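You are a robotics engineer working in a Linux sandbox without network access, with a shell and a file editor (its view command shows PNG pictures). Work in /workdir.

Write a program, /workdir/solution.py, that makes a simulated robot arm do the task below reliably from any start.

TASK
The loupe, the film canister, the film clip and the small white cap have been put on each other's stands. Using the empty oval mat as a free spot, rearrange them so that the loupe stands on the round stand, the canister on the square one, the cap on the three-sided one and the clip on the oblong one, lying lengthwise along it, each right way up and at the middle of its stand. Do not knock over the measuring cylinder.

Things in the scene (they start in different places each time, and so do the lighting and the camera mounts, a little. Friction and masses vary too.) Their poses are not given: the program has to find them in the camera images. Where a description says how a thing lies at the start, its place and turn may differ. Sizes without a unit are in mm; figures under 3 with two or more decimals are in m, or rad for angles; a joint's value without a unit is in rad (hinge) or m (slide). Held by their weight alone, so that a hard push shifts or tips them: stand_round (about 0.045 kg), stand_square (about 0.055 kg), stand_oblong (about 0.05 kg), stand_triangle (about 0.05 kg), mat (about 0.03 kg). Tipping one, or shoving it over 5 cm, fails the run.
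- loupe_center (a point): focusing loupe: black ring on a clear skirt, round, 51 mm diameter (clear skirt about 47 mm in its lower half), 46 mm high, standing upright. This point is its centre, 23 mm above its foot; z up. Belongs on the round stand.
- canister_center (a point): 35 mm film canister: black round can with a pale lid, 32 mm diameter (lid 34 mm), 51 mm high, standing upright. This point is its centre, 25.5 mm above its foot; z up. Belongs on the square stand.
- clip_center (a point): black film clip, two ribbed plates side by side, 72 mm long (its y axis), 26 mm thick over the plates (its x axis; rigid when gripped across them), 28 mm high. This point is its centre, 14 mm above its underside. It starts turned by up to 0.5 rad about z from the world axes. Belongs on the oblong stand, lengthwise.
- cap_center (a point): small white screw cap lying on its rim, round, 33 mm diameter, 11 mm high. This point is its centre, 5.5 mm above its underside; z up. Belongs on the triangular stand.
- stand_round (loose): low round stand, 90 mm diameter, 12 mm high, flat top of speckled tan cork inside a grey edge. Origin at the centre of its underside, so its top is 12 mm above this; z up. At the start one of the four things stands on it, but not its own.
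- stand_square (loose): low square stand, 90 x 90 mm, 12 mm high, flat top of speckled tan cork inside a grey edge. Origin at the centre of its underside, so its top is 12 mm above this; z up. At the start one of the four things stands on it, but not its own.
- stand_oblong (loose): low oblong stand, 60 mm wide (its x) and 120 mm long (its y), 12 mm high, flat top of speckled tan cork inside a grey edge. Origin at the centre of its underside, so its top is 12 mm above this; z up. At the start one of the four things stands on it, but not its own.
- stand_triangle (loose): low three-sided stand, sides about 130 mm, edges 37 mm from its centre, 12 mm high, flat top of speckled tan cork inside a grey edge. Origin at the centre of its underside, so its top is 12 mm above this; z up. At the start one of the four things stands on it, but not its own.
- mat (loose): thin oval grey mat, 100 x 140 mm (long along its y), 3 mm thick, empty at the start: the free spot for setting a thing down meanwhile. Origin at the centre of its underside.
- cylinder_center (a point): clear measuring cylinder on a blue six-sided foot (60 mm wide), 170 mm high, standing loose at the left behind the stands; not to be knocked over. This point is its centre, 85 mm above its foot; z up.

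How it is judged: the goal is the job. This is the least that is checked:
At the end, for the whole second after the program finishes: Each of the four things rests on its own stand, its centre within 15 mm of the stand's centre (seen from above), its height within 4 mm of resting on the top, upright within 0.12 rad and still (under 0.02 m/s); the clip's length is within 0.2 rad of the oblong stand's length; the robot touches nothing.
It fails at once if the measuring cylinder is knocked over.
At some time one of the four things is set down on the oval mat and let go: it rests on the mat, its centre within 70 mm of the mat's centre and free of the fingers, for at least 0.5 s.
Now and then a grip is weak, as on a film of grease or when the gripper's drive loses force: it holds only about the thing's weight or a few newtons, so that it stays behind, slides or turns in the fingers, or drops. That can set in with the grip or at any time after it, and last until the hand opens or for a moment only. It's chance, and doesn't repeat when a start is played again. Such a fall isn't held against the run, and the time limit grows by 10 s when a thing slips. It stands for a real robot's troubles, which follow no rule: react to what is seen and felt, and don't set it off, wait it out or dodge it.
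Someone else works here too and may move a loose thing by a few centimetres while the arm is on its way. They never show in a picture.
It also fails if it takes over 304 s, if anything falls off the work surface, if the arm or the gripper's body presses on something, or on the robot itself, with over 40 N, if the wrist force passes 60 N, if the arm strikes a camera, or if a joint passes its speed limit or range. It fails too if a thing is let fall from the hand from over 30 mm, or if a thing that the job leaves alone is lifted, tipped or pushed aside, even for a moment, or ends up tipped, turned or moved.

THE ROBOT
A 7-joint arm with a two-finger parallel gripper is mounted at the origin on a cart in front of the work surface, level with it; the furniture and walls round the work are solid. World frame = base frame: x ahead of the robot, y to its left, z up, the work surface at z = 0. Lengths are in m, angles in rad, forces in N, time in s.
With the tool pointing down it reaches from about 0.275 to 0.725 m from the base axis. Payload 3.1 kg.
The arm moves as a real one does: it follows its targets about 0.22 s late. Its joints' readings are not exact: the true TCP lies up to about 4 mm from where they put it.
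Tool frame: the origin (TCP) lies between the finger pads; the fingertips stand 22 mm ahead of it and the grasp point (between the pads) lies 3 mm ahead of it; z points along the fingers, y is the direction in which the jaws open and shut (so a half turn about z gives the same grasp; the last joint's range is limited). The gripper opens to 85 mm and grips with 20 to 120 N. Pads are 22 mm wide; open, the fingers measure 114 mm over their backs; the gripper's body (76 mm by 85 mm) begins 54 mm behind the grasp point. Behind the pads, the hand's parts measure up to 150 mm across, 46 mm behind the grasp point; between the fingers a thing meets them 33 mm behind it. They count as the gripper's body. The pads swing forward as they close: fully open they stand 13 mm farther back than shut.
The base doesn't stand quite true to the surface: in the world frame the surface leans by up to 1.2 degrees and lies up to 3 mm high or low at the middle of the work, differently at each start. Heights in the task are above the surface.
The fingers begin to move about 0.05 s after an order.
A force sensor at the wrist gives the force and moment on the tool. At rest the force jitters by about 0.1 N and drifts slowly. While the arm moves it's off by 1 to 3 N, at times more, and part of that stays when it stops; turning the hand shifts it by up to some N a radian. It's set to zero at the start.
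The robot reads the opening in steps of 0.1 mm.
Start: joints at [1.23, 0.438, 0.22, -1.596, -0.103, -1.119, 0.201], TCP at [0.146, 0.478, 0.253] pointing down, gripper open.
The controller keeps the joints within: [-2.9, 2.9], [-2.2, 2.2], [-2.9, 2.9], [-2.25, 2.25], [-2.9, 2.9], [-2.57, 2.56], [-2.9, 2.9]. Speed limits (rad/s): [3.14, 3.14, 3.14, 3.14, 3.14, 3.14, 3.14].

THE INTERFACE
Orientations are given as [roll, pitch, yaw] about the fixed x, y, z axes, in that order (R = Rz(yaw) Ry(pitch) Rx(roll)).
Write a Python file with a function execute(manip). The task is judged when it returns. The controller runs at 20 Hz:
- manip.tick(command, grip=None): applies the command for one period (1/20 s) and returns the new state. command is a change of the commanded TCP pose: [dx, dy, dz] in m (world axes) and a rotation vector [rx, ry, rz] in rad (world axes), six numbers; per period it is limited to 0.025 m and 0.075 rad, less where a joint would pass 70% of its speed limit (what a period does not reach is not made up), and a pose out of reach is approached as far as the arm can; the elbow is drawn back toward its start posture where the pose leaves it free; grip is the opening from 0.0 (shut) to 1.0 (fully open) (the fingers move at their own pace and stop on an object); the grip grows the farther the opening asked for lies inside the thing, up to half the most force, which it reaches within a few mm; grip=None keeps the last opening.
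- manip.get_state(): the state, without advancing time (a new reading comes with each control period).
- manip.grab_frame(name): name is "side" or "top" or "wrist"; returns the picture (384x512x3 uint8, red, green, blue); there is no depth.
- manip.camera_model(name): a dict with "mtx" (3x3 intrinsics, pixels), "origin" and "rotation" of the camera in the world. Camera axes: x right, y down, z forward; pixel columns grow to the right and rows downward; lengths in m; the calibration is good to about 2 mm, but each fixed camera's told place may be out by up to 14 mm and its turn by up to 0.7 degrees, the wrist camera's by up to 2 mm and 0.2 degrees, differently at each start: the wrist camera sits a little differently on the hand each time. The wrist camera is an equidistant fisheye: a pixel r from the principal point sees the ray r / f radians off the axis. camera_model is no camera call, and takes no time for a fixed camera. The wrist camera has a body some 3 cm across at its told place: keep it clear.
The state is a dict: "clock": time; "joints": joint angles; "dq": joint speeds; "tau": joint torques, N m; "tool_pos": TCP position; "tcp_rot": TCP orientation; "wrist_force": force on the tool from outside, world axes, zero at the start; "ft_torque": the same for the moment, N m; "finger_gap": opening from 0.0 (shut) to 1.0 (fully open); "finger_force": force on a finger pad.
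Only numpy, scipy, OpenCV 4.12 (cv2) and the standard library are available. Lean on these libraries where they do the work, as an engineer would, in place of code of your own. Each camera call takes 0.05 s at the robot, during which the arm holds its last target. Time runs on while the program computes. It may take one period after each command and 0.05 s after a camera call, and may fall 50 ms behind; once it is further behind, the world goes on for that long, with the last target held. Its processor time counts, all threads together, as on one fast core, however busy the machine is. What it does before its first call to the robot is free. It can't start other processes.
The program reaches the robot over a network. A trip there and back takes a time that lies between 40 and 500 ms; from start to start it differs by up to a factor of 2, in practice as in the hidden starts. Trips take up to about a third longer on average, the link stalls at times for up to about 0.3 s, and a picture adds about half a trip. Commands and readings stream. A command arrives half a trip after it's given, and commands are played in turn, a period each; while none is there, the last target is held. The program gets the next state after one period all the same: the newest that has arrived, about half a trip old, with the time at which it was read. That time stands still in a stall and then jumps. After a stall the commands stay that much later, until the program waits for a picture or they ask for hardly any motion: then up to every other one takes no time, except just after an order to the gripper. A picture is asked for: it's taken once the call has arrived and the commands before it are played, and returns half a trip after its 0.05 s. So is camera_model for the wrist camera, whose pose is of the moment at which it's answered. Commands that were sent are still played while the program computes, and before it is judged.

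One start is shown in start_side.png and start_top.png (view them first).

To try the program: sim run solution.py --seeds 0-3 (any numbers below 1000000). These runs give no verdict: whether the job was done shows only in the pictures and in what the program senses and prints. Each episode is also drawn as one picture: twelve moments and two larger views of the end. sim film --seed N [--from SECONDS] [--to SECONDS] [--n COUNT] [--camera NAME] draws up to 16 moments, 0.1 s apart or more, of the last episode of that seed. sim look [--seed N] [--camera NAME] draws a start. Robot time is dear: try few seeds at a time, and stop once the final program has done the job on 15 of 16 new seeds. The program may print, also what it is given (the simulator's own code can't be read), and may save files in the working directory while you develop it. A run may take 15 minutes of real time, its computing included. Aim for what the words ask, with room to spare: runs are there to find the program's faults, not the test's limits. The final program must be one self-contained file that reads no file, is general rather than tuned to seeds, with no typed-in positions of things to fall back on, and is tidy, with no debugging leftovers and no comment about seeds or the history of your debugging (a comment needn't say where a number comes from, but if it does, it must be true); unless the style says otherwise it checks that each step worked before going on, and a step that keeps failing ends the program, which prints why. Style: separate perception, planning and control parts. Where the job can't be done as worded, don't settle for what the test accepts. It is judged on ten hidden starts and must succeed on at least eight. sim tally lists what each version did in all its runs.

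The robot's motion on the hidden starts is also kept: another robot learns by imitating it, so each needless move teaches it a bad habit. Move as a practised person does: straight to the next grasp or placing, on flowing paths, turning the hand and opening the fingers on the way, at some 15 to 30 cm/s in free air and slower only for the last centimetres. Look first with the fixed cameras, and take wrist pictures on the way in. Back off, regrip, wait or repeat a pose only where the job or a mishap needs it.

View /workdir/start_side.png

View /workdir/start_top.png

```bash
cd /workdir; ls -la; sim --help; sim run --help; sim look --help; sim film --help; nproc; python3 -c "import cv2,scipy,numpy;print(cv2.__version__,scipy.__version__,numpy.__version__)"
```

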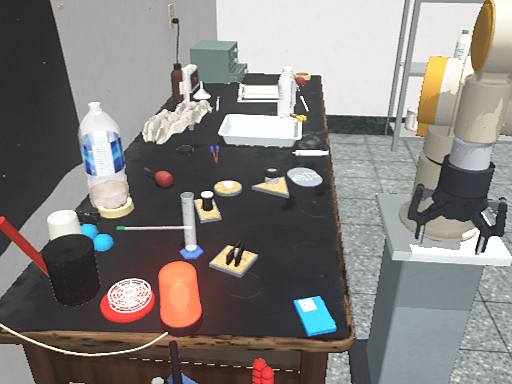

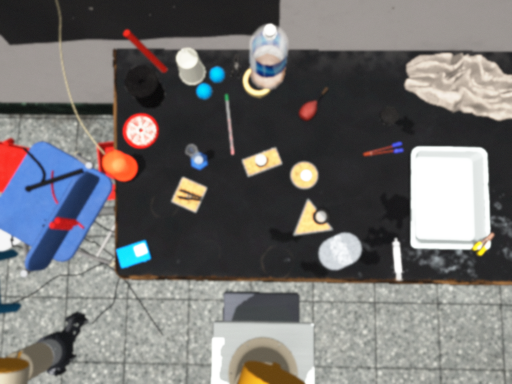

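```text
total 588
drwxr-xr-x  3 agent agent   4096 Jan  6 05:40 .
drwxr-xr-x 23 root  root    4096 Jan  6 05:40 ..
drwxr-xr-x  2 agent agent   4096 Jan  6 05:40 pics
-rw-r--r--  1 agent agent 309411 Jan  1  1970 start_side.png
-rw-r--r--  1 agent agent 275321 Jan  1  1970 start_top.png
usage: sim [-h] {run,look,film,tally} ...

positional arguments:
  {run,look,film,tally}

options:
  -h, --help            show this help message and exit
usage: sim run [-h] [--seeds SEEDS] [--film] program

positional arguments:
  program

options:
  -h, --help     show this help message and exit
  --seeds SEEDS
  --film
usage: sim look [-h] [--seed SEED] [--camera CAMERA]

options:
  -h, --help       show this help message and exit
  --seed SEED
  --camera CAMERA
usage: sim film [-h] [--seed SEED] [--from START] [--to STOP] [--n N]
                [--camera CAMERA]

options:
  -h, --help       show this help message and exit
  --seed SEED
  --from START
  --to STOP
  --n N
  --camera CAMERA
4
4.12.0 1.16.1 2.3.5
```

```bash
cd /workdir; mkdir -p d; cat > probe.py <<'E'
import numpy as np, cv2, pickle, time
def execute(manip):
    s=manip.get_state(); print(s)
    out={}
    for n in ("top","side","wrist"):
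        out[n]=(manip.grab_frame(n),manip.camera_model(n)); print(n,out[n][1],manip.get_state()['clock'])
    pickle.dump(out,open('d/start_%d.pkl'%int(abs(out['top'][1]['origin'][0])*1e7),'wb'))
E
sim run probe.py --seeds 0-1; ls d pics; for s in 2 3 4 5 6 7; do sim look --seed $s --camera top; done; sim tally
```

```text
seed 0: ran (3.28 s)
  peaks (forces smoothed over 0.04 s; joint_speed as a share of its limit): {'wrist_N': 0.29, 'joint_speed': 0.0}
  printed:
    {'clock': 0.0, 'joints': array([ 1.23037883,  0.44523194,  0.22064158, -1.59596453, -0.10170472,
           -1.11937647,  0.20131241]), 'dq': array([-0.00908506, -0.00375287, -0.00853714,  0.00264847, -0.00086779,
            0.0037492 ,  0.00032406]), 'tau': array([-3.14291667e-01, -6.30619407e+01, -3.42991268e+00,  3.08720041e+01,
           -1.83347105e+00, -1.20033806e-01,  4.09175475e-02]), 'tool_pos': array([0.14511146, 0.47744517, 0.24943603]), 'tcp_rot': array([-3.13987806,  0.00780747,  1.27437901]), 'wrist_force': array([0., 0., 0.]), 'ft_torque': array([-0.00358144, -0.00231661, -0.00538705]), 'finger_force': 0.0, 'finger_gap': 1.0003747072599531}
    top {'mtx': array([[425.85431493,   0.        , 250.15359033],
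           [  0.        , 425.85431493, 193.90643199],
           [  0.        ,   0.        ,   1.        ]]), 'origin': array([0.41906023, 0.03014594, 1.39341907]), 'rotation': array([-3.04677741,  0.00996225, -1.5738195 ])} 0.3667
    side {'mtx': array([[461.53996529,   0.        , 255.06401081],
           [  0.        , 461.53996529, 192.65251853],
           [  0.        ,   0.        ,   1.        ]]), 'origin': array([0.39944277, 1.17263047, 0.71946865]), 'rotation': array([-2.07814473,  0.00722032, -3.0410596 ])} 0.9583
    wrist {'mtx': array([[297.31863964,   0.        , 248.43753491],
           [  0.        , 297.31863964, 191.33150122],
           [  0.        ,   0.        ,   1.        ]]), 'origin': array([0.19252487, 0.54813791, 0.37002271]), 'rotation': array([ 2.81301169e+00,  1.93407375e-03, -2.98038210e-01])} 1.8167
seed 1: ran (3.31 s)
  peaks (forces smoothed over 0.04 s; joint_speed as a share of its limit): {'wrist_N': 0.29, 'joint_speed': 0.0}
  printed:
    {'clock': 0.0, 'joints': array([ 1.23058924,  0.44510647,  0.22067412, -1.59597016, -0.10166553,
           -1.11939144,  0.20129575]), 'dq': array([-0.00858031, -0.00286289, -0.00272936,  0.00446124, -0.00047838,
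            0.00208397,  0.00130636]), 'tau': array([-1.68829024e+00, -6.18575574e+01, -3.69043771e+00,  3.11424657e+01,
           -1.85146109e+00,  3.12516443e-02,  4.02337377e-02]), 'tool_pos': array([0.14498846, 0.47748977, 0.24949305]), 'tcp_rot': array([-3.13983888,  0.00770875,  1.27461897]), 'wrist_force': array([0., 0., 0.]), 'ft_torque': array([ 0.005316  , -0.01216276,  0.00359847]), 'finger_force': 0.0, 'finger_gap': 1.0003747072599531}
    top {'mtx': array([[425.85431493,   0.        , 250.15359033],
           [  0.        , 425.85431493, 193.90643199],
           [  0.        ,   0.        ,   1.        ]]), 'origin': array([0.43132035, 0.03949767, 1.38143556]), 'rotation': array([-3.08682666e+00, -1.40197197e-03, -1.58976869e+00])} 0.4
    side {'mtx': array([[461.53996529,   0.        , 255.06401081],
           [  0.        , 461.53996529, 192.65251853],
           [  0.        ,   0.        ,   1.        ]]), 'origin': array([0.42906977, 1.18552718, 0.7284813 ]), 'rotation': array([-2.08058198, -0.01288916, -3.06031398])} 0.9
    wrist {'mtx': array([[297.31863964,   0.        , 248.43753491],
           [  0.        , 297.31863964, 191.33150122],
           [  0.        ,   0.        ,   1.        ]]), 'origin': array([0.19238616, 0.54817891, 0.37009181]), 'rotation': array([ 2.81310433e+00,  1.97213251e-03, -2.97809759e-01])} 1.8417
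2 run
d:
start_4190602.pkl
start_4313203.pkl

pics:
picture: /workdir/pics/look_1.png
picture: /workdir/pics/look_2.png
picture: /workdir/pics/look_3.png
picture: /workdir/pics/look_4.png
picture: /workdir/pics/look_5.png
picture: /workdir/pics/look_6.png
version 1, probe.py: 2 runs, on seeds 0-1; peak wrist force 0 N, highest fall 0 mm, largest shift of a thing to be left alone 0 mm
The program as it stands hasn't run.
```

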